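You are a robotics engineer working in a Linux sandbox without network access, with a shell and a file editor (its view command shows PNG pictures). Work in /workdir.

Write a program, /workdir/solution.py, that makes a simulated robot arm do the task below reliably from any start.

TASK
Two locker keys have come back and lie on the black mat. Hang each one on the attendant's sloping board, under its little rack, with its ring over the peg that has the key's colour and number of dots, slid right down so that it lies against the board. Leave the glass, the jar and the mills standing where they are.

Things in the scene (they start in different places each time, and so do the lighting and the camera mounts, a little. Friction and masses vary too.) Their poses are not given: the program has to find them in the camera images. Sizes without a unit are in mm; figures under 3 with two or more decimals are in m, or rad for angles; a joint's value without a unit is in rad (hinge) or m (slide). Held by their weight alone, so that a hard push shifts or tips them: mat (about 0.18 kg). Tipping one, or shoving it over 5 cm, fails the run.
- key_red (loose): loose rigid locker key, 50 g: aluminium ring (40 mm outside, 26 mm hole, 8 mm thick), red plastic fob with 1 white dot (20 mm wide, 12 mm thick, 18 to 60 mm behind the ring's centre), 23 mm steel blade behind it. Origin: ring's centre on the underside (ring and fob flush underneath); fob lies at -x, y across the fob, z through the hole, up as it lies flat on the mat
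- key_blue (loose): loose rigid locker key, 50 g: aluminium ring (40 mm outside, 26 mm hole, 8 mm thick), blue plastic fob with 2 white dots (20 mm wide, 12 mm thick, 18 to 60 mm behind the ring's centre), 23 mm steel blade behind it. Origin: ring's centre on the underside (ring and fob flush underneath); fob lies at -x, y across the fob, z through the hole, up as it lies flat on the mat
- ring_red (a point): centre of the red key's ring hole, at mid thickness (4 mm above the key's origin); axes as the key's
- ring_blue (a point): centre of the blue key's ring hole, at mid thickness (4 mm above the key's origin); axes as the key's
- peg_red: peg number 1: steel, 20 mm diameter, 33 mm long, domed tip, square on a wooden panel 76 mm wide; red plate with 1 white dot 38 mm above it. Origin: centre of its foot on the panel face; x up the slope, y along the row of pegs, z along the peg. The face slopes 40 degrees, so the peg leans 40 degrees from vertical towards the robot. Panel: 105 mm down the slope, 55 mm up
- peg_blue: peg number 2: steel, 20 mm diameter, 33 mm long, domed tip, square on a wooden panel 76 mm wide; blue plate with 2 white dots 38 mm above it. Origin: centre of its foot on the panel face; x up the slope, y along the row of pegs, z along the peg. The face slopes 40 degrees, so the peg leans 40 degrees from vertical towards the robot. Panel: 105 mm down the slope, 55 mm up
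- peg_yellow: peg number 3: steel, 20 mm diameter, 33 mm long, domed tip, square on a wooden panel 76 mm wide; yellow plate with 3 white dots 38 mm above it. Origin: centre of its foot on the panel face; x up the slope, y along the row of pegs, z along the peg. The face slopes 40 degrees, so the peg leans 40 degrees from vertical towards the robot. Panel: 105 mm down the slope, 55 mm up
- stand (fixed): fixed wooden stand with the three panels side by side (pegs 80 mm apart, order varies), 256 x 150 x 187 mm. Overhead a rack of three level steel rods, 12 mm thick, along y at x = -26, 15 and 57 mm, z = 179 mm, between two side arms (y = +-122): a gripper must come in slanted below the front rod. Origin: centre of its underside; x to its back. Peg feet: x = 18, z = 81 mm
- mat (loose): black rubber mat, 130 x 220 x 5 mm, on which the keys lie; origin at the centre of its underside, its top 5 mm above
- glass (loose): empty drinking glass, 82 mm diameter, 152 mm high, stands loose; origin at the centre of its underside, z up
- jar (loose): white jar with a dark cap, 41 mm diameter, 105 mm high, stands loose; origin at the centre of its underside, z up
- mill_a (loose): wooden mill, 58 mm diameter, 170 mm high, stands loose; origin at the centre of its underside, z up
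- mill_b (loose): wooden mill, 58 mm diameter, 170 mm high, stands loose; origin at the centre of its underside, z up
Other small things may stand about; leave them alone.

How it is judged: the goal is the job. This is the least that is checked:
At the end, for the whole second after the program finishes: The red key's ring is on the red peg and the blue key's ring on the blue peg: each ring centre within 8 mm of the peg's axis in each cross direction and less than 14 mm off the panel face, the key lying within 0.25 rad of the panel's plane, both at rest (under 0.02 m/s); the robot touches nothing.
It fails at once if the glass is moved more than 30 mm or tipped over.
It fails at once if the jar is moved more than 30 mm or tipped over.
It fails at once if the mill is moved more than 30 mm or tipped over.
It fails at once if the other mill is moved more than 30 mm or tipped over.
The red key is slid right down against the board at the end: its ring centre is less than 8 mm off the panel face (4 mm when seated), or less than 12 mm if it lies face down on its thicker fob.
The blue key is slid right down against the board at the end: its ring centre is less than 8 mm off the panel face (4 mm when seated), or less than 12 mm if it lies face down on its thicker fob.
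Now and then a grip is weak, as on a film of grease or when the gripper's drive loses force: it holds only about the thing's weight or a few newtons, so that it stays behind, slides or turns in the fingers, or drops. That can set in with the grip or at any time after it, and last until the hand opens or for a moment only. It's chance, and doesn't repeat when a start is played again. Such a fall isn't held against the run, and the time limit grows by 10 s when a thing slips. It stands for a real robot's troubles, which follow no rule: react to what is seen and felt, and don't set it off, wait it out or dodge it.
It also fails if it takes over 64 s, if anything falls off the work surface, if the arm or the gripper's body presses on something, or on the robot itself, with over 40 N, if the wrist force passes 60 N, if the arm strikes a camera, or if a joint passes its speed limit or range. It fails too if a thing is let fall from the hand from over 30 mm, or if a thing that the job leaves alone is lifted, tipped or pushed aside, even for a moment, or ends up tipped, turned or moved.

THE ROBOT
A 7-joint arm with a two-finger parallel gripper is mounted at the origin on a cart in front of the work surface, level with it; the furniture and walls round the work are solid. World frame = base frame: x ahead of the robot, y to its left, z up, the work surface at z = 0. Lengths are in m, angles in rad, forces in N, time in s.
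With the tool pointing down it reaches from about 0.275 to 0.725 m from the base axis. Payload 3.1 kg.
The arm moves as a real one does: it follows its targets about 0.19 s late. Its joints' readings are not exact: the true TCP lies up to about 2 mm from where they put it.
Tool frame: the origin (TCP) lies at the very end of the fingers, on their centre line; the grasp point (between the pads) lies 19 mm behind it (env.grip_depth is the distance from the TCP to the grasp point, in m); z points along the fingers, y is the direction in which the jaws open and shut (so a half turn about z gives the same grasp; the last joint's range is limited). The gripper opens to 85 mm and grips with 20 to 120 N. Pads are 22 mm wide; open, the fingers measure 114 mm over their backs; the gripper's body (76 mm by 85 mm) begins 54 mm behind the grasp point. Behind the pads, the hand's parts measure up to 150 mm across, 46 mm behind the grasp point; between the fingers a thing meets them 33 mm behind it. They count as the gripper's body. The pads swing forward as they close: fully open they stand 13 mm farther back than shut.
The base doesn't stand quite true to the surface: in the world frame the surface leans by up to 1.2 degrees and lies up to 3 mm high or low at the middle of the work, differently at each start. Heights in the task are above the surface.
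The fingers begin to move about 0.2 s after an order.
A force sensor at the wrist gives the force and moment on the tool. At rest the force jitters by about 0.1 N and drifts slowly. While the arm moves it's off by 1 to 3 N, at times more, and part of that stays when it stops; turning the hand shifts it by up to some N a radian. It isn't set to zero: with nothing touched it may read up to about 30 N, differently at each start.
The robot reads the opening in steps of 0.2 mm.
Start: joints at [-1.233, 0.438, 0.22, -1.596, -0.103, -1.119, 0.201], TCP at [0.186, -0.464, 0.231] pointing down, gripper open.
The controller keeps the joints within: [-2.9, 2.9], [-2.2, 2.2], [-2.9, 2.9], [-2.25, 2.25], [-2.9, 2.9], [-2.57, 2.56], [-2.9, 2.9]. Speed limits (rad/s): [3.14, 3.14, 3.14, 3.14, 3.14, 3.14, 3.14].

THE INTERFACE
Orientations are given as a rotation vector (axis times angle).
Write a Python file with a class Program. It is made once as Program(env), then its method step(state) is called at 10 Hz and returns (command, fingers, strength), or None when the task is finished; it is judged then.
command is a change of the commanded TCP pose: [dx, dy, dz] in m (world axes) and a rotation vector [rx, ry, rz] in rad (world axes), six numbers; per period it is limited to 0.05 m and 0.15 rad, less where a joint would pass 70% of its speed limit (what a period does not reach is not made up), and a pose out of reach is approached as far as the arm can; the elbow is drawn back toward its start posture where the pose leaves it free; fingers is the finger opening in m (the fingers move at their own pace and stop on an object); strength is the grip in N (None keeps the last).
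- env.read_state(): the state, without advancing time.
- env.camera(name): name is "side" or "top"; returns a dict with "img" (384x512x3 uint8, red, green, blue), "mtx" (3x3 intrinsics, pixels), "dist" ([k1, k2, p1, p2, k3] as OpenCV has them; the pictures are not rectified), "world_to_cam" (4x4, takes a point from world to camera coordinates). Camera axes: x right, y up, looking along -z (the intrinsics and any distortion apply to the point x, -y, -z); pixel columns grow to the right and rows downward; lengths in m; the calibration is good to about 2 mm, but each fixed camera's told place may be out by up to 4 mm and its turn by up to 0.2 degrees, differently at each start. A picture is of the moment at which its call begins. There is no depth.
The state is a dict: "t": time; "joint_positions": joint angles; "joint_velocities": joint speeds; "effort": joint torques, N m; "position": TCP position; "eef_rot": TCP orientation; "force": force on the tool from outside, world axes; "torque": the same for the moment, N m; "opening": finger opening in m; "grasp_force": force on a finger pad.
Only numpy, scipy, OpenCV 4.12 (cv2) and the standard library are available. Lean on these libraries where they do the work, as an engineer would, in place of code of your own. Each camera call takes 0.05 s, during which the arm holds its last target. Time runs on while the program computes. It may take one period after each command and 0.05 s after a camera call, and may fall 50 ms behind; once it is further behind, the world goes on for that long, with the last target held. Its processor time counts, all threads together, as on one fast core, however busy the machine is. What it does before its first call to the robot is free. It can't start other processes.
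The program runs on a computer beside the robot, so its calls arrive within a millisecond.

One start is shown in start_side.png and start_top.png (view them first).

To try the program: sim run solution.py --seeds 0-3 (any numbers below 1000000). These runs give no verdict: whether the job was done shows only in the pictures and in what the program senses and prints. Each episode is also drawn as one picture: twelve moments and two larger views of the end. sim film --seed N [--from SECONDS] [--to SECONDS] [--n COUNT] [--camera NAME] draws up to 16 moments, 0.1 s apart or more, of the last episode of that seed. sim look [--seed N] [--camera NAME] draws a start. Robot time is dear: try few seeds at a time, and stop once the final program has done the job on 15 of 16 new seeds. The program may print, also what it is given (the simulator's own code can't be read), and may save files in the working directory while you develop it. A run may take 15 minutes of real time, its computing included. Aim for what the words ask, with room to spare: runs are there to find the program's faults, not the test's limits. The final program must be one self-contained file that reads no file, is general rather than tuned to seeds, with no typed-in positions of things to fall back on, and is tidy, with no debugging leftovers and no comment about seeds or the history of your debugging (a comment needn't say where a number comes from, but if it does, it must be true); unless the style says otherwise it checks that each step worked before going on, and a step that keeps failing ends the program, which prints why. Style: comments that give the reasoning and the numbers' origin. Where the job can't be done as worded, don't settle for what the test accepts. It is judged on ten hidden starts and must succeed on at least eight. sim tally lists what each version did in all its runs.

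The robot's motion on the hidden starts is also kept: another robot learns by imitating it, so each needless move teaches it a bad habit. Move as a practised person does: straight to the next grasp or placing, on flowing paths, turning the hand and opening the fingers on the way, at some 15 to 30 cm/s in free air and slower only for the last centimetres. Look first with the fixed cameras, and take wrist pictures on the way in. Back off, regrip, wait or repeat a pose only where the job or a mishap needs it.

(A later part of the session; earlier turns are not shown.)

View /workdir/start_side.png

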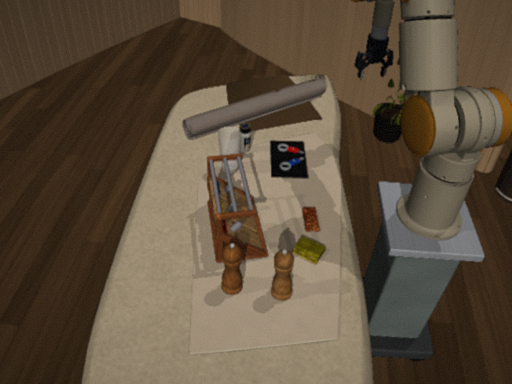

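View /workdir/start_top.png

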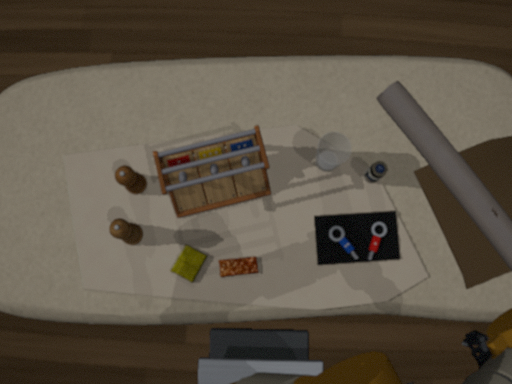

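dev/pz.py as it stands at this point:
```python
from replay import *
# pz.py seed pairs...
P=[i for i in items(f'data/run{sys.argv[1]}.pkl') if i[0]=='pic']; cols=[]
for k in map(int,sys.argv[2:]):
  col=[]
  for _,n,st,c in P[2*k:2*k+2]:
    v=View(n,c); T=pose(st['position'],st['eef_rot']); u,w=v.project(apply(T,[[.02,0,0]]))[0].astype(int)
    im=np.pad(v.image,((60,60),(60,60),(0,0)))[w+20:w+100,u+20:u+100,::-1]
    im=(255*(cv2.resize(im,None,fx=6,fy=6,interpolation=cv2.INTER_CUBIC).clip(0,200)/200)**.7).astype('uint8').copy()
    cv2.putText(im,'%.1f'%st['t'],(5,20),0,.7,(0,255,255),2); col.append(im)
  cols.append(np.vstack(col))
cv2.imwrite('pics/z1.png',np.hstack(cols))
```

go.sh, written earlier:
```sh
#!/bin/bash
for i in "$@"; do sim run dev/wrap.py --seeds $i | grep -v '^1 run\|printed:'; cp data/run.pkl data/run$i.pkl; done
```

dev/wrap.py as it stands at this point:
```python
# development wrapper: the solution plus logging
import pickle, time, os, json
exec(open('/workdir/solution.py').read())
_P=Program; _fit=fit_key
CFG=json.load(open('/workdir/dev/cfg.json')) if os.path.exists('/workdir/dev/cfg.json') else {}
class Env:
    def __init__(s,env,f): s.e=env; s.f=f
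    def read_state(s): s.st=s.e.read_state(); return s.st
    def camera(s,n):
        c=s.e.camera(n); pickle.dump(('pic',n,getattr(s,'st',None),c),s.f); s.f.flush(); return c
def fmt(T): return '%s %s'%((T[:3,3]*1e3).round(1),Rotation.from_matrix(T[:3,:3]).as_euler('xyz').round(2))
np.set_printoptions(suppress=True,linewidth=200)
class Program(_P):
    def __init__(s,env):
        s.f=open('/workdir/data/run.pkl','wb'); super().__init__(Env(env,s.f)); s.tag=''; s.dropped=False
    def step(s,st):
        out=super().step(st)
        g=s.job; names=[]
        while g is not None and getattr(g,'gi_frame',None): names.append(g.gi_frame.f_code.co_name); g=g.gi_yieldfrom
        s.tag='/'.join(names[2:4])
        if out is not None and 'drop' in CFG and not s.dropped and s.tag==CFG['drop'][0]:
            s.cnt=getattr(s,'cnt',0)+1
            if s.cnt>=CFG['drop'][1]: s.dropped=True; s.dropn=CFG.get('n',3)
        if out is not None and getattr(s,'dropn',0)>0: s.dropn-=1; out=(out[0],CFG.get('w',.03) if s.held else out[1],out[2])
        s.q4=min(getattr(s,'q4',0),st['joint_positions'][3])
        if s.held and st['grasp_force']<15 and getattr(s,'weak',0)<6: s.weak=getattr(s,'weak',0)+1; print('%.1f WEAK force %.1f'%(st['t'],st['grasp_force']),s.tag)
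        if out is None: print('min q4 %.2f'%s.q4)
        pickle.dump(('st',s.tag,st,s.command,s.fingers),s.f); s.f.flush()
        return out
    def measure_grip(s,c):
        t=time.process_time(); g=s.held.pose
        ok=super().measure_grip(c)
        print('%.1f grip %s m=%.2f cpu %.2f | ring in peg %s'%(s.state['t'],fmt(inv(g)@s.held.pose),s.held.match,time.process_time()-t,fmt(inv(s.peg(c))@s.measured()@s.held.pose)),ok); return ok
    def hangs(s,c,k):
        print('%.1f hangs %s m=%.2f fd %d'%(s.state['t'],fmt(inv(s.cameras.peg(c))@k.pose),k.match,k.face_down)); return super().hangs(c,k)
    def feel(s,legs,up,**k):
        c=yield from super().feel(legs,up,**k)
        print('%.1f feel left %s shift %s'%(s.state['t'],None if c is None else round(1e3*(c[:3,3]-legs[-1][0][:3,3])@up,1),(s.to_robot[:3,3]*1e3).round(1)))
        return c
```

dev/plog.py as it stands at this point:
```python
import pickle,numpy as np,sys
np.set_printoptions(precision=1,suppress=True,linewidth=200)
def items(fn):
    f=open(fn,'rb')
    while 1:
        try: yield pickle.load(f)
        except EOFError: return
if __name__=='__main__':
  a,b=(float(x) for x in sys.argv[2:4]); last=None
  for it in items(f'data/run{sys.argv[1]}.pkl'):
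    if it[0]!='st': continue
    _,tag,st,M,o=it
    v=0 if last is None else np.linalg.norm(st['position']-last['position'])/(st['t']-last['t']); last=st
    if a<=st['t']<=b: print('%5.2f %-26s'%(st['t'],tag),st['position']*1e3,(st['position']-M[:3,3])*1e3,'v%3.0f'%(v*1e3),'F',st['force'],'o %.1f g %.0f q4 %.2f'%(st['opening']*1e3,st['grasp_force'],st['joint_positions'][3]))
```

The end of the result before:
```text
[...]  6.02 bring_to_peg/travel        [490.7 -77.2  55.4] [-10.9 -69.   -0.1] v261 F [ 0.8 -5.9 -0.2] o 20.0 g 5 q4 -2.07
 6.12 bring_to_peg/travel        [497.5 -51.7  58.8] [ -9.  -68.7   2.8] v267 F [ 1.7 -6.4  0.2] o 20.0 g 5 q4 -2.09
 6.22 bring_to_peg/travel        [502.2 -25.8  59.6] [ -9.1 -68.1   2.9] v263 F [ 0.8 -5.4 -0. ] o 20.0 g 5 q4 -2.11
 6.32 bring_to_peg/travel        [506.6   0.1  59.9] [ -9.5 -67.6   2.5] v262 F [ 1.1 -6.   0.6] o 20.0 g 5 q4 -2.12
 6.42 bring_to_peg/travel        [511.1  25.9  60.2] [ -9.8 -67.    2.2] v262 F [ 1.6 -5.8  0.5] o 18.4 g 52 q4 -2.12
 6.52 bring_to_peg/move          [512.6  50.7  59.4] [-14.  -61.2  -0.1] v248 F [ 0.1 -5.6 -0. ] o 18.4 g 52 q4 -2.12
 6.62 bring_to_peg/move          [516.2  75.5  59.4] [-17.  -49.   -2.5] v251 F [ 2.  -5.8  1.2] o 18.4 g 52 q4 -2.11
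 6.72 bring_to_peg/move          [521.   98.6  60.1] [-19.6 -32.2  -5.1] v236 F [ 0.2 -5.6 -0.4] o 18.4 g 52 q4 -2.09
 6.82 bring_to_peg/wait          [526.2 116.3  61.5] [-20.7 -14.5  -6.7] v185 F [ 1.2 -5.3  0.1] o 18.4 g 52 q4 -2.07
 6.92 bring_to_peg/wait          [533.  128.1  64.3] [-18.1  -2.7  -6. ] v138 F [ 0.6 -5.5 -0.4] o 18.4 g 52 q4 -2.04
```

```bash
cd /workdir; echo '{"drop":["bring_to_peg/travel",4],"w":0.02022,"n":3}' > dev/cfg.json; dev/go.sh 10; python3 dev/plog.py 10 5.5 6.5; rm dev/cfg.json
```

```text
seed 10: ran (21.6 s, 0.5 s of it while the program computed)
  peaks (forces smoothed over 0.04 s; joint_speed as a share of its limit): {'wrist_N': 29.67, 'joint_speed': 0.38}
    4.0 feel left 12.0 shift [0.  0.  3.2]
    5.5 WEAK force 3.1 bring_to_peg/travel
    5.6 WEAK force 3.1 bring_to_peg/travel
    5.7 WEAK force 3.1 bring_to_peg/travel
    7.0 grip [ 0.8 -0.6  0.6] [ 0.  0. -0.] m=0.79 cpu 0.06 | ring in peg [-35.7   1.6  47.2] [0.  0.1 0. ] True
    9.5 feel left 3.5 shift [0.  0.6 4.2]
    9.5 grip [ 0.7 -0.  -1.4] [ 0.  0. -0.] m=0.75 cpu 0.04 | ring in peg [0.3 0.  0.2] [-0.   0.1  0. ] True
    10.7 hangs [-2.8  0.1  0.8] [-0.    0.    0.02] m=0.82 fd 0
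    13.7 feel left 6.3 shift [0.  0.6 4.2]
    16.1 grip [-1.3 -0.2 -0.3] [0. 0. 0.] m=0.76 cpu 0.04 | ring in peg [-36.7  -0.7  46.3] [ 0.   0.1 -0. ] True
    18.7 feel left 3.5 shift [0.  0.8 3.5]
    18.7 grip [-0.9  0.1 -0.1] [0. 0. 0.] m=0.69 cpu 0.03 | ring in peg [-1.2  0.1  1.6] [-0.   0.1 -0. ] True
    19.8 hangs [-2.2  0.6  1.1] [-0.    0.    0.02] m=0.84 fd 0
    min q4 -2.10
seed 10 drawn, picture: /workdir/pics/film_45_10.png
 5.50 bring_to_peg/travel        [ 459.9 -184.    56.8] [-20.9 -64.4  -0.6] v237 F [ 2.6 10.2  5.2] o 20.2 g 3 q4 -1.92
 5.60 bring_to_peg/travel        [ 468.1 -160.5   57.5] [-21.1 -64.5  -0.4] v249 F [ 1.6 10.6  5.7] o 20.2 g 3 q4 -1.96
 5.70 bring_to_peg/travel        [ 476.5 -136.9   58. ] [-21.2 -64.6  -0.4] v251 F [ 2.1 10.2  5.6] o 20.2 g 3 q4 -2.00
 5.80 bring_to_peg/travel        [ 484.8 -113.1   58.5] [-21.3 -64.4  -0.3] v253 F [1.6 9.9 4.2] o 18.4 g 51 q4 -2.03
 5.90 bring_to_peg/travel        [495.  -89.4  61.9] [-19.6 -64.4   2.6] v260 F [ 1.9 10.7  6.2] o 18.4 g 51 q4 -2.06
 6.00 bring_to_peg/travel        [503.8 -65.2  63. ] [-19.3 -63.8   3.3] v258 F [ 1.1 10.9  6. ] o 18.4 g 51 q4 -2.07
 6.10 bring_to_peg/travel        [511.9 -40.9  63.1] [-19.7 -63.1   2.9] v256 F [0.8 9.6 5.8] o 18.4 g 51 q4 -2.08
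 6.20 bring_to_peg/travel        [520.1 -16.6  63.3] [-20.  -62.5   2.6] v256 F [0.9 9.2 4.8] o 18.4 g 51 q4 -2.09
 6.30 bring_to_peg/move          [526.4   7.3  62.8] [-22.1 -56.3   0.7] v247 F [2.  9.6 4.8] o 18.4 g 51 q4 -2.09
 6.40 bring_to_peg/move          [532.   30.4  61.9] [-24.9 -44.8  -2.4] v238 F [ 1.5 10.1  5.1] o 18.4 g 51 q4 -2.08
 6.50 bring_to_peg/move          [540.3  52.1  62.5] [-25.1 -28.8  -4.8] v232 F [ 1.7 10.6  5.3] o 18.4 g 51 q4 -2.06
```

```bash
cd /workdir; cat >> dev/wrap.py <<'EOF'
    def hang_key(s,c):
        if CFG.get('one') and getattr(s,'did',0): return
        s.did=1
        yield from super().hang_key(c)
EOF
echo '{"drop":["bring_to_peg/travel",4],"w":0.02058,"n":2,"one":1}' > dev/cfg.json; dev/go.sh 12; python3 dev/plog.py 12 5.5 6.5; rm dev/cfg.json
```

```text
seed 12: ran (13.12 s, 0.53 s of it while the program computed)
  peaks (forces smoothed over 0.04 s; joint_speed as a share of its limit): {'wrist_N': 17.15, 'joint_speed': 0.38}
    4.5 feel left 9.8 shift [ 0.   0.  -1.6]
    7.6 grip [ 1.5 -0.5  0.2] [ 0.  0. -0.] m=0.72 cpu 0.04 | ring in peg [-36.9   1.2  46.2] [0.  0.1 0. ] True
    10.1 feel left 3.4 shift [ 0.   0.5 -2.8]
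    10.1 grip [ 1.3 -0.2  1.4] [ 0.  0. -0.] m=0.73 cpu 0.04 | ring in peg [ 1.3 -0.2  3. ] [-0.   0.1 -0. ] True
    11.3 hangs [-2.7 -0.3  1.1] [ 0.    0.   -0.01] m=0.73 fd 0
    min q4 -2.06
seed 12 drawn, picture: /workdir/pics/film_46_12.png
 5.53 hang_key/bring_to_peg      [ 488.8 -157.6   31.6] [ -0.7 -20.  -21.2] v 94 F [ 2.2  8.  -2.7] o 18.5 g 49 q4 -1.76
 5.62 hang_key/bring_to_peg      [ 492.2 -156.9   42.1] [  2.1 -38.1 -13.5] v111 F [ 3.   6.7 -3.1] o 18.5 g 49 q4 -1.76
 5.72 hang_key/bring_to_peg      [ 491.8 -146.    49.2] [  0.9 -52.3  -6.5] v130 F [ 1.6  7.1 -2.7] o 18.5 g 49 q4 -1.78
 5.83 hang_key/bring_to_peg      [ 491.8 -130.9   53.4] [ -0.1 -62.3  -2.4] v157 F [ 2.5  7.1 -1.8] o 18.5 g 49 q4 -1.82
 5.92 hang_key/bring_to_peg      [ 492.7 -111.1   55.9] [ -0.  -67.7  -0. ] v200 F [ 3.   7.8 -1.9] o 18.5 g 49 q4 -1.86
 6.03 hang_key/bring_to_peg      [493.1 -86.6  56.4] [ -0.5 -68.3   0.4] v245 F [ 2.1  7.8 -2.9] o 18.5 g 49 q4 -1.91
 6.12 hang_key/bring_to_peg      [493.7 -61.7  56.5] [ -0.8 -68.6   0.4] v249 F [ 1.6  6.8 -1.6] o 18.5 g 49 q4 -1.96
 6.22 hang_key/bring_to_peg      [495.3 -36.5  58.1] [ -0.1 -68.6   2. ] v253 F [ 0.7  8.4 -2.4] o 18.5 g 49 q4 -2.00
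 6.33 hang_key/bring_to_peg      [498.  -11.1  60.3] [  1.6 -68.3   4. ] v256 F [ 1.7  6.8 -2.9] o 18.5 g 49 q4 -2.03
 6.42 hang_key/bring_to_peg      [498.5  14.7  60. ] [  1.2 -67.6   3.7] v258 F [ 2.1  7.1 -3.4] o 18.5 g 49 q4 -2.05
```

```bash
cd /workdir; sed -i "s#s.tag='/'.join(names\[2:4\])#s.tag='/'.join([n for n in names if not n.startswith('hang_')][:2])#" dev/wrap.py
echo '{"drop":["bring_to_peg/travel",4],"w":0.02058,"n":2,"one":1}' > dev/cfg.json; dev/go.sh 13; python3 dev/plog.py 13 5.5 6.5; rm dev/cfg.json
```

```text
seed 13: ran (21.02 s, 0.62 s of it while the program computed)
  peaks (forces smoothed over 0.04 s; joint_speed as a share of its limit): {'wrist_N': 20.36, 'joint_speed': 0.33}
    4.6 feel left 11.1 shift [ 0.   0.  -1.5]
    6.1 WEAK force 0.0 bring_to_peg/travel
    6.2 WEAK force 0.0 bring_to_peg/travel
    red key, attempt 1: it slipped out of the fingers
    8.3 hangs [-166.  -418.2   41.4] [0.45 0.57 0.78] m=0.78 fd 0
    12.1 feel left 6.6 shift [ 0.   0.  -1.3]
    12.8 WEAK force 11.5 pick/move
    15.5 grip [-0.4 -1.3 -1.5] [ 0.  0. -0.] m=0.78 cpu 0.04 | ring in peg [-38.4   1.9  45.7] [ 0.01  0.1  -0.  ] True
    18.1 feel left 4.0 shift [-0.   1.3 -1.3]
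    18.1 grip [-0.7 -0.   0.5] [ 0.  0. -0.] m=0.77 cpu 0.04 | ring in peg [-0.5  0.1  2.9] [-0.   0.1 -0. ] True
    19.2 hangs [-3.2  0.2  1.1] [ 0.    0.   -0.01] m=0.74 fd 0
    min q4 -2.00
seed 13 drawn, picture: /workdir/pics/film_47_13.png
 5.54 bring_to_peg/travel        [ 469.6 -309.7   19.7] [ -1.1  -5.8 -25.2] v 66 F [-1.3 13.4  3.2] o 18.5 g 50 q4 -1.61
 5.64 bring_to_peg/travel        [ 469.6 -310.3   29. ] [ -2.8 -18.6 -21.7] v 93 F [-1.9 13.7  2.6] o 18.5 g 50 q4 -1.60
 5.74 bring_to_peg/travel        [ 471.8 -308.6   39. ] [ -3.3 -35.4 -14.7] v104 F [-1.6 12.8  2.2] o 18.5 g 50 q4 -1.60
 5.84 bring_to_peg/travel        [ 474.  -301.    47.7] [ -4.6 -52.4  -6.4] v117 F [-1.  13.3  4.4] o 18.5 g 50 q4 -1.61
 5.94 bring_to_peg/travel        [ 474.3 -286.    51.6] [ -7.8 -62.   -2.9] v156 F [-1.  12.9  4.2] o 18.5 g 50 q4 -1.64
 6.04 bring_to_peg/travel        [ 477.1 -265.8   53.9] [ -8.5 -66.4  -1. ] v205 F [-0.8 13.1  3.9] o 18.5 g 50 q4 -1.69
 6.14 bring_to_peg/travel        [ 480.8 -242.5   55.2] [ -8.3 -67.7  -0. ] v236 F [-0.5 13.4  3.8] o 20.5 g 0 q4 -1.73
 6.24 bring_to_peg/travel        [ 484.3 -218.3   55.9] [ -8.3 -68.1   0.3] v245 F [-1.2 13.2  4.2] o 20.7 g 0 q4 -1.78
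 6.34 search/move                [ 487.9 -193.7   56.5] [ -6.8 -61.8  -1.9] v248 F [-1.1 13.4  3.7] o 7.2 g 0 q4 -1.82
 6.44 search/move                [ 491.3 -169.1   57. ] [ -4.  -49.3  -6.4] v248 F [-1.  12.9  3.6] o 0.0 g 0 q4 -1.86
```

```bash
cd /workdir; cat >> dev/wrap.py <<'EOF'
    def pick(s,c,key):
        sc=CFG.get('sc') if not getattr(s,'scd',0) else None; s.scd=1
        if sc=='droop':
            s.possible=lambda h: abs(np.arcsin(-(inv(key.pose)@h)[0,2])-CFG['a'])<.03
        yield from super().pick(c,key)
        if sc=='droop':
            del s.possible; s.held=s.held._replace(pose=inv(shift(0,0,TIP_GAP)@DOWN)@shift(GRIP_AT,0,0))
        if sc=='rev':
            H=lambda z,a:shift(.45,-.06,z)@yaw(a)@DOWN
            yield from s.move(H(.06,CFG['a']/2),.25); yield from s.move(H(.06,CFG['a']),.25); yield from s.move(H(.014,CFG['a']),.1); yield from s.wait(5); yield from s.release(); raise Mishap('test')
        if sc=='board':
            yield from s.travel(s.holding_at(s.peg(c)@WAY_IN)); yield from s.move(s.holding_at(s.peg(c)@shift(-.05,0,.012)@yaw(CFG['a'])),.08); yield from s.wait(5); yield from s.release(); raise Mishap('test')
EOF
echo '{"sc":"droop","a":-0.5,"one":1}' > dev/cfg.json; dev/go.sh 16; echo '{"sc":"rev","a":-2.75,"one":1}' > dev/cfg.json; dev/go.sh 18;  echo '{"sc":"board","a":0.0,"one":1}' > dev/cfg.json; dev/go.sh 19; rm dev/cfg.json
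```

```text
seed 16: ran (24.48 s, 0.78 s of it while the program computed)
  peaks (forces smoothed over 0.04 s; joint_speed as a share of its limit): {'wrist_N': 33.44, 'joint_speed': 0.63}
    5.0 feel left 10.3 shift [ 0.  0. -3.]
    8.0 grip [0. 0. 0.] [0. 0. 0.] m=0.90 cpu 0.25 | ring in peg [-22.9  -2.2  44.8] [-0.01  0.11 -0.01] False
    red key, attempt 1: it is not seen in the fingers
    10.6 feel left 20.3 shift [ 0.   0.  -3.7]
    12.8 hangs [-193.1 -340.7   65.4] [-0.41  0.58 -0.68] m=0.88 fd 0
    15.8 feel left 9.8 shift [ 0.   0.  -3.7]
    18.8 grip [-2.7 -3.4 -1.6] [0. 0. 0.] m=0.67 cpu 0.04 | ring in peg [-40.9  -1.6  45.5] [0.  0.1 0. ] True
    21.6 feel left 1.8 shift [-0.2  3.4 -3.7]
    21.6 grip [-0.1 -0.2  1.8] [0. 0. 0.] m=0.77 cpu 0.04 | ring in peg [-0.4 -1.2  2.1] [-0.   0.1 -0. ] True
    22.7 hangs [-3.5 -1.1 -0.4] [ 0.    0.   -0.03] m=0.79 fd 0
    min q4 -2.25
seed 16 drawn, picture: /workdir/pics/film_48_16.png
seed 18: stopped at 22.16 s: the force at the wrist passed 60 N (22.16 s, 0.62 s of it while the program computed)
  peaks (forces smoothed over 0.04 s; joint_speed as a share of its limit): {'wrist_N': 70.61, 'joint_speed': 0.65}
    4.3 feel left 12.0 shift [ 0.   0.  -3.3]
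    blue key, attempt 1: test
    12.8 hangs [-208.8 -282.5   72.3] [-0.27 -0.64 -2.68] m=0.69 fd 0
    17.4 feel left 9.1 shift [ 0.   0.  -2.2]
seed 18 drawn, picture: /workdir/pics/film_49_18.png
seed 19: stopped at 12.45 s: the force at the wrist passed 60 N (12.45 s, 0.66 s of it while the program computed)
  peaks (forces smoothed over 0.04 s; joint_speed as a share of its limit): {'wrist_N': 65.01, 'joint_speed': 0.36}
    4.4 feel left 11.1 shift [ 0.  0. -4.]
    red key, attempt 1: test
    10.5 hangs [-178.5    2.4   44.8] [ 0.06  0.74 -0.06] m=0.80 fd 0
seed 19 drawn, picture: /workdir/pics/film_50_19.png
```

```bash
cd /workdir; sed -i "s/st\['joint_positions'\]\[3\]))/st['joint_positions'][3]),st['joint_positions'].round(1))/" dev/plog.py; python3 dev/plog.py 18 14 23 | cut -c1-190; python3 dev/plog.py 19 11.5 13; python3 dev/pz.py 16 1; cp pics/z1.png pics/z2.png; sim film --seed 18 --from 17 --to 22.2 --n 12 --camera side
```

View /workdir/pics/film_49_18.png

View /workdir/pics/film_50_19.png

View /workdir/pics/z2.png

```text
14.02 pick/pick                  [ 357.5 -169.8  113.2] [-15.6 -17.7  11.3] v 92 F [-3.4 -5.9  0.8] o 44.1 g 0 q4 -2.05 [-0.4  0.5  0.1 -2.1 -0.1 -0.6  0.8]
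14.12 pick/pick                  [ 362.5 -163.2  109.1] [-15.7 -17.6  11.3] v 92 F [-3.2 -6.5  0.9] o 44.1 g 0 q4 -2.04 [-0.3  0.5  0.1 -2.  -0.  -0.6  0.9]
14.22 pick/pick                  [ 367.5 -156.5  105. ] [-15.7 -17.6  11.2] v 92 F [-3.5 -6.3  0.6] o 44.1 g 0 q4 -2.03 [-0.3  0.5  0.  -2.  -0.  -0.6  1. ]
14.32 pick/pick                  [ 372.6 -149.9  101. ] [-15.6 -17.5  11.2] v 93 F [-3.9 -6.3  0.9] o 44.1 g 0 q4 -2.01 [-0.3  0.5  0.  -2.  -0.  -0.6  1.1]
14.42 pick/pick                  [ 377.5 -143.3   96.9] [-15.6 -17.5  11.1] v 92 F [-4.1 -5.6  0.9] o 44.1 g 0 q4 -2.00 [-0.2  0.5  0.  -2.   0.  -0.6  1.2]
14.52 pick/pick                  [ 382.5 -136.7   92.9] [-15.6 -17.4  11.1] v 92 F [-3.2 -6.5  1.2] o 44.1 g 0 q4 -1.99 [-0.2  0.5 -0.  -2.   0.  -0.6  1.3]
14.62 pick/pick                  [ 387.5 -130.    88.8] [-15.7 -17.4  11. ] v 92 F [-4.1 -5.2  0.3] o 44.1 g 0 q4 -1.97 [-0.2  0.6 -0.  -2.   0.1 -0.6  1.4]
14.72 pick/pick                  [ 392.5 -123.4   84.7] [-15.7 -17.3  10.9] v 93 F [-4.3 -6.7 -0.4] o 44.1 g 0 q4 -1.96 [-0.1  0.6 -0.1 -2.   0.1 -0.6  1.5]
14.82 pick/pick                  [ 397.5 -116.8   80.6] [-15.7 -17.3  10.8] v 92 F [-3.6 -5.5  0.4] o 44.1 g 0 q4 -1.94 [-0.1  0.6 -0.1 -1.9  0.1 -0.6  1.6]
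14.92 pick/pick                  [ 402.5 -110.2   76.5] [-15.7 -17.2  10.8] v 92 F [-2.9 -6.2 -0.2] o 44.1 g 0 q4 -1.93 [-0.1  0.6 -0.1 -1.9  0.1 -0.6  1.7]
15.02 pick/pick                  [ 407.4 -103.5   72.4] [-15.7 -17.1  10.7] v 93 F [-4.  -6.  -0.6] o 44.1 g 0 q4 -1.91 [-0.   0.7 -0.1 -1.9  0.1 -0.6  1.8]
15.12 pick/pick                  [412.4 -96.9  68.3] [-15.8 -17.1  10.6] v 92 F [-3.  -5.6  0.6] o 44.1 g 0 q4 -1.89 [-0.   0.7 -0.1 -1.9  0.2 -0.6  1.9]
15.22 pick/pick                  [417.4 -90.3  64.3] [-15.8 -17.   10.5] v 93 F [-3.4 -6.1  0.3] o 44.1 g 0 q4 -1.88 [ 0.   0.7 -0.2 -1.9  0.2 -0.6  2. ]
15.32 pick/pick                  [422.3 -83.6  60.1] [-15.9 -17.   10.5] v 92 F [-2.8 -5.5  0. ] o 44.1 g 0 q4 -1.86 [ 0.1  0.7 -0.2 -1.9  0.2 -0.6  2.1]
15.42 pick/pick                  [427.5 -77.1  56.1] [-14.5 -15.3  11.9] v 93 F [-3.4 -5.6  0.1] o 44.1 g 0 q4 -1.84 [ 0.1  0.7 -0.2 -1.8  0.2 -0.6  2.2]
15.52 pick/pick                  [432.9 -70.6  51.9] [-11.8 -12.   14.8] v 94 F [-3.2 -4.7  0.6] o 44.1 g 0 q4 -1.82 [ 0.1  0.8 -0.2 -1.8  0.2 -0.6  2.3]
15.62 pick/pick                  [437.1 -64.4  47.2] [-9.  -7.4 18.6] v 88 F [-3.1 -5.8 -0.3] o 44.1 g 0 q4 -1.81 [ 0.1  0.8 -0.2 -1.8  0.3 -0.6  2.3]
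15.72 pick/pick                  [440.6 -59.8  41.1] [-5.8 -2.6 22.7] v 84 F [-2.3 -5.8  0.1] o 44.1 g 0 q4 -1.80 [ 0.1  0.8 -0.2 -1.8  0.3 -0.6  2.4]
15.82 pick/pick                  [442.8 -58.3  34.2] [-3.8 -1.  23.4] v 74 F [-2.3 -5.4  0.8] o 44.1 g 0 q4 -1.79 [ 0.1  0.8 -0.2 -1.8  0.3 -0.5  2.5]
15.92 pick/pick                  [444.8 -57.1  25.9] [-2.   0.3 20.4] v 86 F [-3.8 -6.6  1. ] o 44.1 g 0 q4 -1.79 [ 0.1  0.8 -0.2 -1.8  0.3 -0.5  2.5]
16.02 pick/pick                  [448.9 -53.4  17.6] [ 2.1  4.1 15. ] v100 F [-2.4 -5.1  0.7] o 44.1 g 0 q4 -1.79 [ 0.1  0.8 -0.2 -1.8  0.3 -0.5  2.5]
16.12 pick/pick                  [448.3 -55.   10.9] [1.5 2.4 8.8] v 69 F [-2.8 -4.9 -0. ] o 44.1 g 0 q4 -1.80 [ 0.1  0.9 -0.2 -1.8  0.3 -0.5  2.5]
16.22 pick/pick                  [447.2 -56.5   6.2] [0.4 1.  4.6] v 50 F [-3.  -5.5  0.1] o 44.1 g 0 q4 -1.80 [ 0.1  0.9 -0.2 -1.8  0.2 -0.5  2.5]
16.32 pick/pick                  [447.3 -57.1   3.9] [0.4 0.4 2.8] v 24 F [-2.9 -5.5  0.2] o 44.1 g 0 q4 -1.81 [ 0.1  0.9 -0.2 -1.8  0.2 -0.5  2.5]
16.42 pick/pick                  [447.3 -57.4   2.6] [0.4 0.1 2. ] v 13 F [-3.4 -5.7  0.4] o 44.1 g 0 q4 -1.81 [ 0.1  0.9 -0.2 -1.8  0.2 -0.5  2.5]
16.52 pick/pick                  [446.7 -57.5   1.4] [-0.2 -0.   1.2] v 14 F [-2.7 -5.7  0.3] o 44.1 g 0 q4 -1.82 [ 0.1  0.9 -0.1 -1.8  0.2 -0.5  2.5]
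16.62 pick/pick                  [446.2 -57.6   0.2] [-0.7 -0.1  0.5] v 13 F [-3.1 -5.9  0.4] o 44.1 g 0 q4 -1.82 [ 0.1  0.9 -0.1 -1.8  0.2 -0.5  2.5]
16.72 pick/pick                  [445.7 -57.6  -0.9] [-1.2 -0.1 -0.1] v 12 F [-2.8 -5.7  0.6] o 44.1 g 0 q4 -1.82 [ 0.1  0.9 -0.1 -1.8  0.2 -0.5  2.6]
16.82 pick/pick                  [445.6 -57.6  -1.4] [-1.3 -0.1 -0. ] v  5 F [-3.  -5.7  0.3] o 44.1 g 0 q4 -1.83 [ 0.1  0.9 -0.1 -1.8  0.2 -0.4  2.6]
16.92 pick/pick                  [446.4 -57.6  -1.1] [-0.5 -0.1  0.7] v  9 F [-3.1 -5.6  0.3] o 44.1 g 0 q4 -1.83 [ 0.1  0.9 -0.1 -1.8  0.2 -0.4  2.6]
17.02 pick/pick                  [446.9 -57.6  -1.1] [-0.1 -0.1  1.3] v  4 F [-3.1 -5.5  0.7] o 44.1 g 0 q4 -1.83 [ 0.1  0.9 -0.1 -1.8  0.2 -0.4  2.6]
17.12 pick/pick                  [447.  -57.6  -1.4] [ 0.  -0.   1.5] v  3 F [-3.1 -5.6  0.9] o 44.1 g 0 q4 -1.84 [ 0.1  0.8 -0.1 -1.8  0.2 -0.4  2.6]
17.22 pick/pick                  [447.  -57.6  -1.5] [ 0.1 -0.1 -4.8] v  1 F [-4.5 -4.3  9.9] o 44.1 g 5 q4 -1.84 [ 0.1  0.8 -0.1 -1.8  0.2 -0.4  2.6]
17.32 pick/pick                  [447.1 -57.6  -1.5] [ 0.2 -0.1 -4.8] v  0 F [-4.6 -4.  11.3] o 44.1 g 5 q4 -1.84 [ 0.1  0.8 -0.1 -1.8  0.2 -0.4  2.6]
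17.42 pick/pick                  [447.5 -57.6  -0.1] [ 0.7 -0.1 -3.3] v 15 F [-3.1 -5.6  0.3] o 44.1 g 0 q4 -1.84 [ 0.1  0.8 -0.1 -1.8  0.1 -0.4  2.6]
17.52 pick/pick                  [449.2 -57.8   2.6] [ 2.4 -0.3 -0.6] v 32 F [-2.8 -5.3  0.8] o 44.1 g 0 q4 -1.85 [ 0.1  0.8 -0.1 -1.8  0.1 -0.4  2.6]
17.62 pick/pick                  [448.6 -57.6   3.5] [ 1.7 -0.1  0.2] v 11 F [-3.2 -5.2  0.5] o 44.1 g 0 q4 -1.85 [ 0.1  0.8 -0.1 -1.8  0.1 -0.4  2.6]
17.72 pick/pick                  [447.9 -57.6   3.4] [ 1.  -0.1  0.2] v  7 F [-3.2 -5.7  0.2] o 30.8 g 0 q4 -1.85 [ 0.1  0.8 -0.1 -1.9  0.1 -0.4  2.6]
17.82 pick/pick                  [447.9 -57.6   3.8] [ 1.  -0.1  0.5] v  4 F [-2.5 -5.4  0.7] o 18.4 g 49 q4 -1.85 [ 0.1  0.8 -0.1 -1.9  0.1 -0.4  2.6]
17.92 pick/pick                  [447.5 -57.5   3.7] [ 0.6 -0.1 -2.4] v  5 F [-2.8 -5.6  0.7] o 18.4 g 49 q4 -1.85 [ 0.1  0.8 -0.1 -1.9  0.1 -0.4  2.6]
18.02 pick/pick                  [447.1 -57.6   3.7] [ 0.4 -0.2 -8. ] v  4 F [-2.4 -5.7  1.6] o 18.4 g 49 q4 -1.86 [ 0.1  0.8 -0.1 -1.9  0.1 -0.4  2.6]
18.12 pick/pick                  [446.9 -57.4   4.6] [  0.4  -0.2 -15.6] v  9 F [-2.7 -5.7  0. ] o 18.4 g 49 q4 -1.86 [ 0.1  0.8 -0.1 -1.9  0.1 -0.4  2.6]
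18.22 pick/pick                  [446.5 -57.4   8.3] [  0.4  -0.3 -23.1] v 37 F [-3.4 -5.8  0.1] o 18.4 g 49 q4 -1.86 [ 0.1  0.8 -0.1 -1.9  0.1 -0.4  2.6]
18.32 bring_to_peg/travel        [446.5 -57.4  14.9] [  0.2  -2.2 -25. ] v 66 F [-3.1 -5.9 -0.4] o 18.4 g 49 q4 -1.86 [ 0.1  0.8 -0.1 -1.9  0.1 -0.5  2.6]
18.42 bring_to_peg/travel        [446.5 -57.2  23.9] [ -0.7  -5.7 -21.7] v 91 F [-3.1 -5.8 -0.5] o 18.4 g 49 q4 -1.86 [ 0.1  0.8 -0.1 -1.9  0.1 -0.5  2.7]
18.52 bring_to_peg/travel        [445.4 -56.3  33.2] [ -3.1 -10.1 -15.5] v 94 F [-2.5 -5.6  0.2] o 18.4 g 49 q4 -1.86 [ 0.1  0.8 -0.1 -1.9  0.1 -0.5  2.7]
18.62 bring_to_peg/travel        [444.  -54.6  40.4] [ -6.4 -15.6  -8.6] v 75 F [-3.2 -5.9  0.5] o 18.4 g 49 q4 -1.86 [ 0.1  0.7 -0.1 -1.9  0.1 -0.5  2.7]
18.72 bring_to_peg/travel        [446.5 -49.9  45.5] [ -5.8 -18.   -3.8] v 74 F [-2.7 -6.2  0.1] o 18.4 g 49 q4 -1.84 [ 0.1  0.7 -0.1 -1.8  0.1 -0.6  2.7]
18.82 bring_to_peg/travel        [448.  -44.5  47.9] [ -6.3 -19.7  -1.6] v 61 F [-3.2 -5.8  0. ] o 18.4 g 49 q4 -1.83 [ 0.   0.7 -0.1 -1.8  0.2 -0.6  2.8]
18.92 bring_to_peg/travel        [449.4 -37.8  49.2] [ -6.7 -20.2  -0.7] v 69 F [-3.6 -6.9 -0.3] o 18.4 g 49 q4 -1.81 [ 0.   0.7 -0.1 -1.8  0.2 -0.6  2.8]
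19.02 bring_to_peg/travel        [453.2 -28.4  51.7] [ -4.8 -17.9   1.5] v105 F [-2.5 -4.7  0.7] o 18.4 g 49 q4 -1.79 [ 0.   0.7 -0.1 -1.8  0.3 -0.6  2.8]
19.12 bring_to_peg/travel        [455.  -24.4  52.7] [ -4.9 -20.9   2.2] v 45 F [-2.4 -7.  -0.4] o 18.4 g 49 q4 -1.77 [ 0.   0.7 -0.1 -1.8  0.3 -0.6  2.9]
19.22 bring_to_peg/travel        [456.3 -18.3  52.8] [ -5.6 -22.    2. ] v 62 F [-2.4 -5.5 -0.6] o 18.4 g 49 q4 -1.74 [ 0.   0.8 -0.1 -1.7  0.4 -0.7  2.9]
19.32 bring_to_peg/travel        [457.7 -11.   52.8] [ -6.  -21.8   1.8] v 74 F [-1.9 -6.  -0.6] o 18.4 g 49 q4 -1.71 [ 0.1  0.8 -0.2 -1.7  0.5 -0.7  2.9]
19.42 bring_to_peg/travel        [459.3  -3.6  52.9] [ -6.4 -21.5   1.6] v 76 F [-3.  -5.9  0.1] o 18.4 g 49 q4 -1.69 [ 0.1  0.8 -0.3 -1.7  0.6 -0.7  2.9]
19.52 bring_to_peg/travel        [460.8   3.8  53. ] [ -6.8 -21.2   1.4] v 76 F [-2.2 -5.9 -0.4] o 18.4 g 49 q4 -1.67 [ 0.1  0.8 -0.3 -1.7  0.7 -0.8  2.9]
19.62 bring_to_peg/travel        [462.3  11.3  53.1] [ -7.2 -20.9   1.2] v 76 F [-2.8 -6.3 -0.2] o 18.4 g 49 q4 -1.64 [ 0.1  0.9 -0.4 -1.6  0.8 -0.8  2.9]
19.72 bring_to_peg/travel        [463.6  18.7  53.2] [ -7.7 -20.5   1. ] v 76 F [-2.2 -5.7 -0.1] o 18.4 g 49 q4 -1.63 [ 0.2  0.9 -0.5 -1.6  1.  -0.8  2.9]
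19.82 bring_to_peg/travel        [464.8  26.2  53.3] [ -8.5 -20.2   0.8] v 76 F [-3.3 -5.7  0.2] o 18.4 g 49 q4 -1.61 [ 0.2  1.  -0.6 -1.6  1.1 -0.9  2.9]
19.92 bring_to_peg/travel        [465.3  33.7  53.4] [ -9.8 -19.8   0.6] v 75 F [-2.8 -6.3  0.1] o 18.4 g 49 q4 -1.60 [ 0.3  1.  -0.7 -1.6  1.2 -1.   2.9]
20.02 bring_to_peg/travel        [463.9  39.5  52.8] [-13.1 -21.2  -0.3] v 59 F [-2.7 -5.1  0.5] o 18.4 g 49 q4 -1.59 [ 0.3  1.2 -0.9 -1.6  1.4 -1.1  2.9]
20.12 bring_to_peg/travel        [463.   41.9  49.1] [-16.  -25.8  -4.3] v 46 F [-1.4 -5.9  1.3] o 18.4 g 49 q4 -1.60 [ 0.3  1.3 -1.  -1.6  1.6 -1.3  2.9]
20.22 bring_to_peg/travel        [458.7  42.5  41.1] [-22.1 -32.3 -12.6] v 91 F [-2.2 -7.5 -1. ] o 18.4 g 49 q4 -1.64 [ 0.4  1.3 -1.1 -1.6  1.7 -1.3  2.9]
20.32 bring_to_peg/travel        [454.6  47.8  36.9] [-28.1 -34.2 -17.1] v 79 F [-3.1 -5.7 -0.7] o 18.4 g 49 q4 -1.70 [ 0.3  1.3 -1.  -1.7  1.7 -1.3  2.9]
20.42 bring_to_peg/travel        [454.   51.   34.3] [-30.7 -38.  -20. ] v 42 F [-3.2 -5.7  0.2] o 18.4 g 49 q4 -1.78 [ 0.3  1.2 -0.8 -1.8  1.7 -1.1  2.9]
20.52 bring_to_peg/travel        [452.3  56.4  31.8] [-34.3 -39.8 -22.7] v 62 F [-3.5 -5.8 -0.1] o 18.4 g 49 q4 -1.85 [ 0.2  1.  -0.7 -1.9  1.7 -0.9  2.9]
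20.62 bring_to_peg/travel        [454.   63.4  31.9] [-34.5 -39.9 -23. ] v 72 F [-3.7 -5.3 -1.6] o 18.4 g 49 q4 -1.93 [ 0.1  0.9 -0.5 -1.9  1.6 -0.8  2.9]
20.72 bring_to_peg/travel        [457.1  71.   35.6] [-33.3 -39.4 -19.6] v 90 F [-2.2 -5.   0.3] o 18.4 g 49 q4 -1.99 [-0.   0.9 -0.3 -2.   1.7 -0.7  2.9]
20.82 bring_to_peg/travel        [459.3  77.   36.6] [-33.  -40.6 -18.8] v 64 F [-2.1 -6.4 -0.5] o 18.4 g 49 q4 -2.03 [-0.   0.8 -0.3 -2.   1.8 -0.7  2.9]
20.92 bring_to_peg/travel        [460.2  84.7  36.5] [-34.  -39.9 -19.3] v 78 F [-3.8 -5.7  0.4] o 18.4 g 49 q4 -2.07 [-0.   0.8 -0.3 -2.1  1.9 -0.6  2.9]
21.02 bring_to_peg/travel        [462.2  88.4  36.8] [-33.9 -43.3 -19.3] v 43 F [-3.6 -6.7 -0.7] o 18.4 g 49 q4 -2.11 [-0.   0.8 -0.3 -2.1  2.  -0.6  2.9]
21.12 bring_to_peg/travel        [465.3  94.8  38.7] [-32.7 -44.1 -17.7] v 74 F [-2.8 -6.8 -0.7] o 18.4 g 49 q4 -2.14 [-0.   0.8 -0.3 -2.1  2.1 -0.6  2.9]
21.22 bring_to_peg/travel        [467.6 102.3  39.4] [-32.3 -43.7 -17.3] v 78 F [-3.6 -6.  -0.3] o 18.4 g 49 q4 -2.18 [ 0.   0.8 -0.3 -2.2  2.2 -0.7  2.9]
21.32 bring_to_peg/travel        [469.6 109.5  39.4] [-32.2 -43.6 -17.5] v 75 F [-4.2 -4.9  1. ] o 18.4 g 49 q4 -2.21 [ 0.   0.8 -0.3 -2.2  2.3 -0.7  2.9]
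21.42 bring_to_peg/travel        [475.5 116.5  38.7] [-28.2 -43.7 -18.5] v 92 F [-4.4 -7.2  0.1] o 18.4 g 49 q4 -2.23 [ 0.1  0.8 -0.2 -2.2  2.4 -0.7  2.9]
21.52 bring_to_peg/travel        [487.  124.   37.8] [-18.6 -43.4 -19.7] v138 F [-3.4 -6.7  0.4] o 18.4 g 49 q4 -2.24 [ 0.1  0.8 -0.2 -2.2  2.6 -0.7  2.9]
21.62 bring_to_peg/travel        [498.1 130.9  35.5] [ -9.4 -43.6 -22.3] v132 F [-2.8 -5.9 -0.1] o 18.4 g 49 q4 -2.24 [ 0.1  0.8 -0.2 -2.2  2.7 -0.6  2.9]
21.72 bring_to_peg/travel        [507.1 137.7  32.7] [ -2.3 -43.9 -25.4] v117 F [-3.1 -5.5  0.4] o 18.4 g 49 q4 -2.24 [ 0.1  0.8 -0.1 -2.2  2.8 -0.6  2.9]
21.82 bring_to_peg/travel        [513.2 140.6  29.4] [  1.9 -48.1 -29. ] v 75 F [-3.4 -4.1 -0.2] o 18.4 g 49 q4 -2.24 [ 0.1  0.8 -0.1 -2.2  2.9 -0.6  2.9]
21.92 bring_to_peg/travel        [522.9 129.9  27.8] [  9.7 -65.9 -30.9] v145 F [-2.2 -5.   0. ] o 18.4 g 49 q4 -2.24 [-0.   0.8 -0.  -2.2  2.9 -0.6  2.9]
22.02 bring_to_peg/move          [533.9 114.7  27.4] [ 17.2 -86.3 -32.6] v188 F [-2.8 -5.9 -0.1] o 18.4 g 49 q4 -2.24 [-0.1  0.8  0.1 -2.2  2.9 -0.6  2.9]
22.12 bring_to_peg/move          [544.   99.9  26.2] [  22.2 -104.4  -36. ] v179 F [-26.3   0.5  45.1] o 18.4 g 55 q4 -2.24 [-0.2  0.9  0.1 -2.2  2.9 -0.6  2.9]
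11.56 pick/pick                  [413.4 103.7  93. ] [ -9.3 -68.6  26.8] v253 F [-2.6 -7.1  7.3] o 44.1 g 0 q4 -1.92 [ 0.3  0.6  0.  -1.9  0.1 -0.6  0.3]
11.66 pick/pick                  [417.4 127.1  84.3] [ -9.2 -68.6  26.7] v253 F [-2.4 -6.2  7. ] o 44.1 g 0 q4 -1.90 [ 0.3  0.6  0.  -1.9  0.1 -0.6  0.3]
11.76 pick/pick                  [421.4 150.6  75.5] [ -8.2 -63.1  27. ] v254 F [-1.6 -6.9  6. ] o 44.1 g 0 q4 -1.88 [ 0.4  0.6  0.  -1.9  0.1 -0.6  0.4]
11.86 pick/pick                  [425.4 174.   66.7] [ -6.1 -51.9  27.6] v253 F [-2.8 -6.9  5.8] o 44.1 g 0 q4 -1.85 [ 0.4  0.7  0.1 -1.8  0.1 -0.6  0.4]
11.96 pick/pick                  [428.9 195.3  57.8] [ -3.6 -37.4  28.3] v233 F [-3.3 -6.7  7. ] o 44.1 g 0 q4 -1.82 [ 0.4  0.7  0.1 -1.8  0.1 -0.6  0.5]
12.06 pick/pick                  [431.4 212.   48.5] [ -1.  -21.8  29.1] v192 F [-3.2 -5.8  6.1] o 44.1 g 0 q4 -1.80 [ 0.5  0.7  0.1 -1.8  0.1 -0.6  0.5]
12.16 pick/pick                  [433.  223.5  38.9] [  0.7 -11.2  27. ] v151 F [-2.5 -5.6  6.9] o 44.1 g 0 q4 -1.79 [ 0.5  0.7  0.1 -1.8  0.1 -0.6  0.5]
12.26 pick/pick                  [433.  229.7  28.5] [ 0.7 -5.7 21.9] v121 F [-2.7 -6.   5.9] o 44.1 g 0 q4 -1.78 [ 0.5  0.8  0.1 -1.8  0.1 -0.6  0.6]
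12.36 pick/pick                  [432.1 232.3  19. ] [-0.2 -3.3 15.3] v 99 F [-2.9 -6.   6. ] o 44.1 g 0 q4 -1.78 [ 0.5  0.8  0.1 -1.8  0.1 -0.5  0.6]
picture: /workdir/pics/part_1_18.png
```

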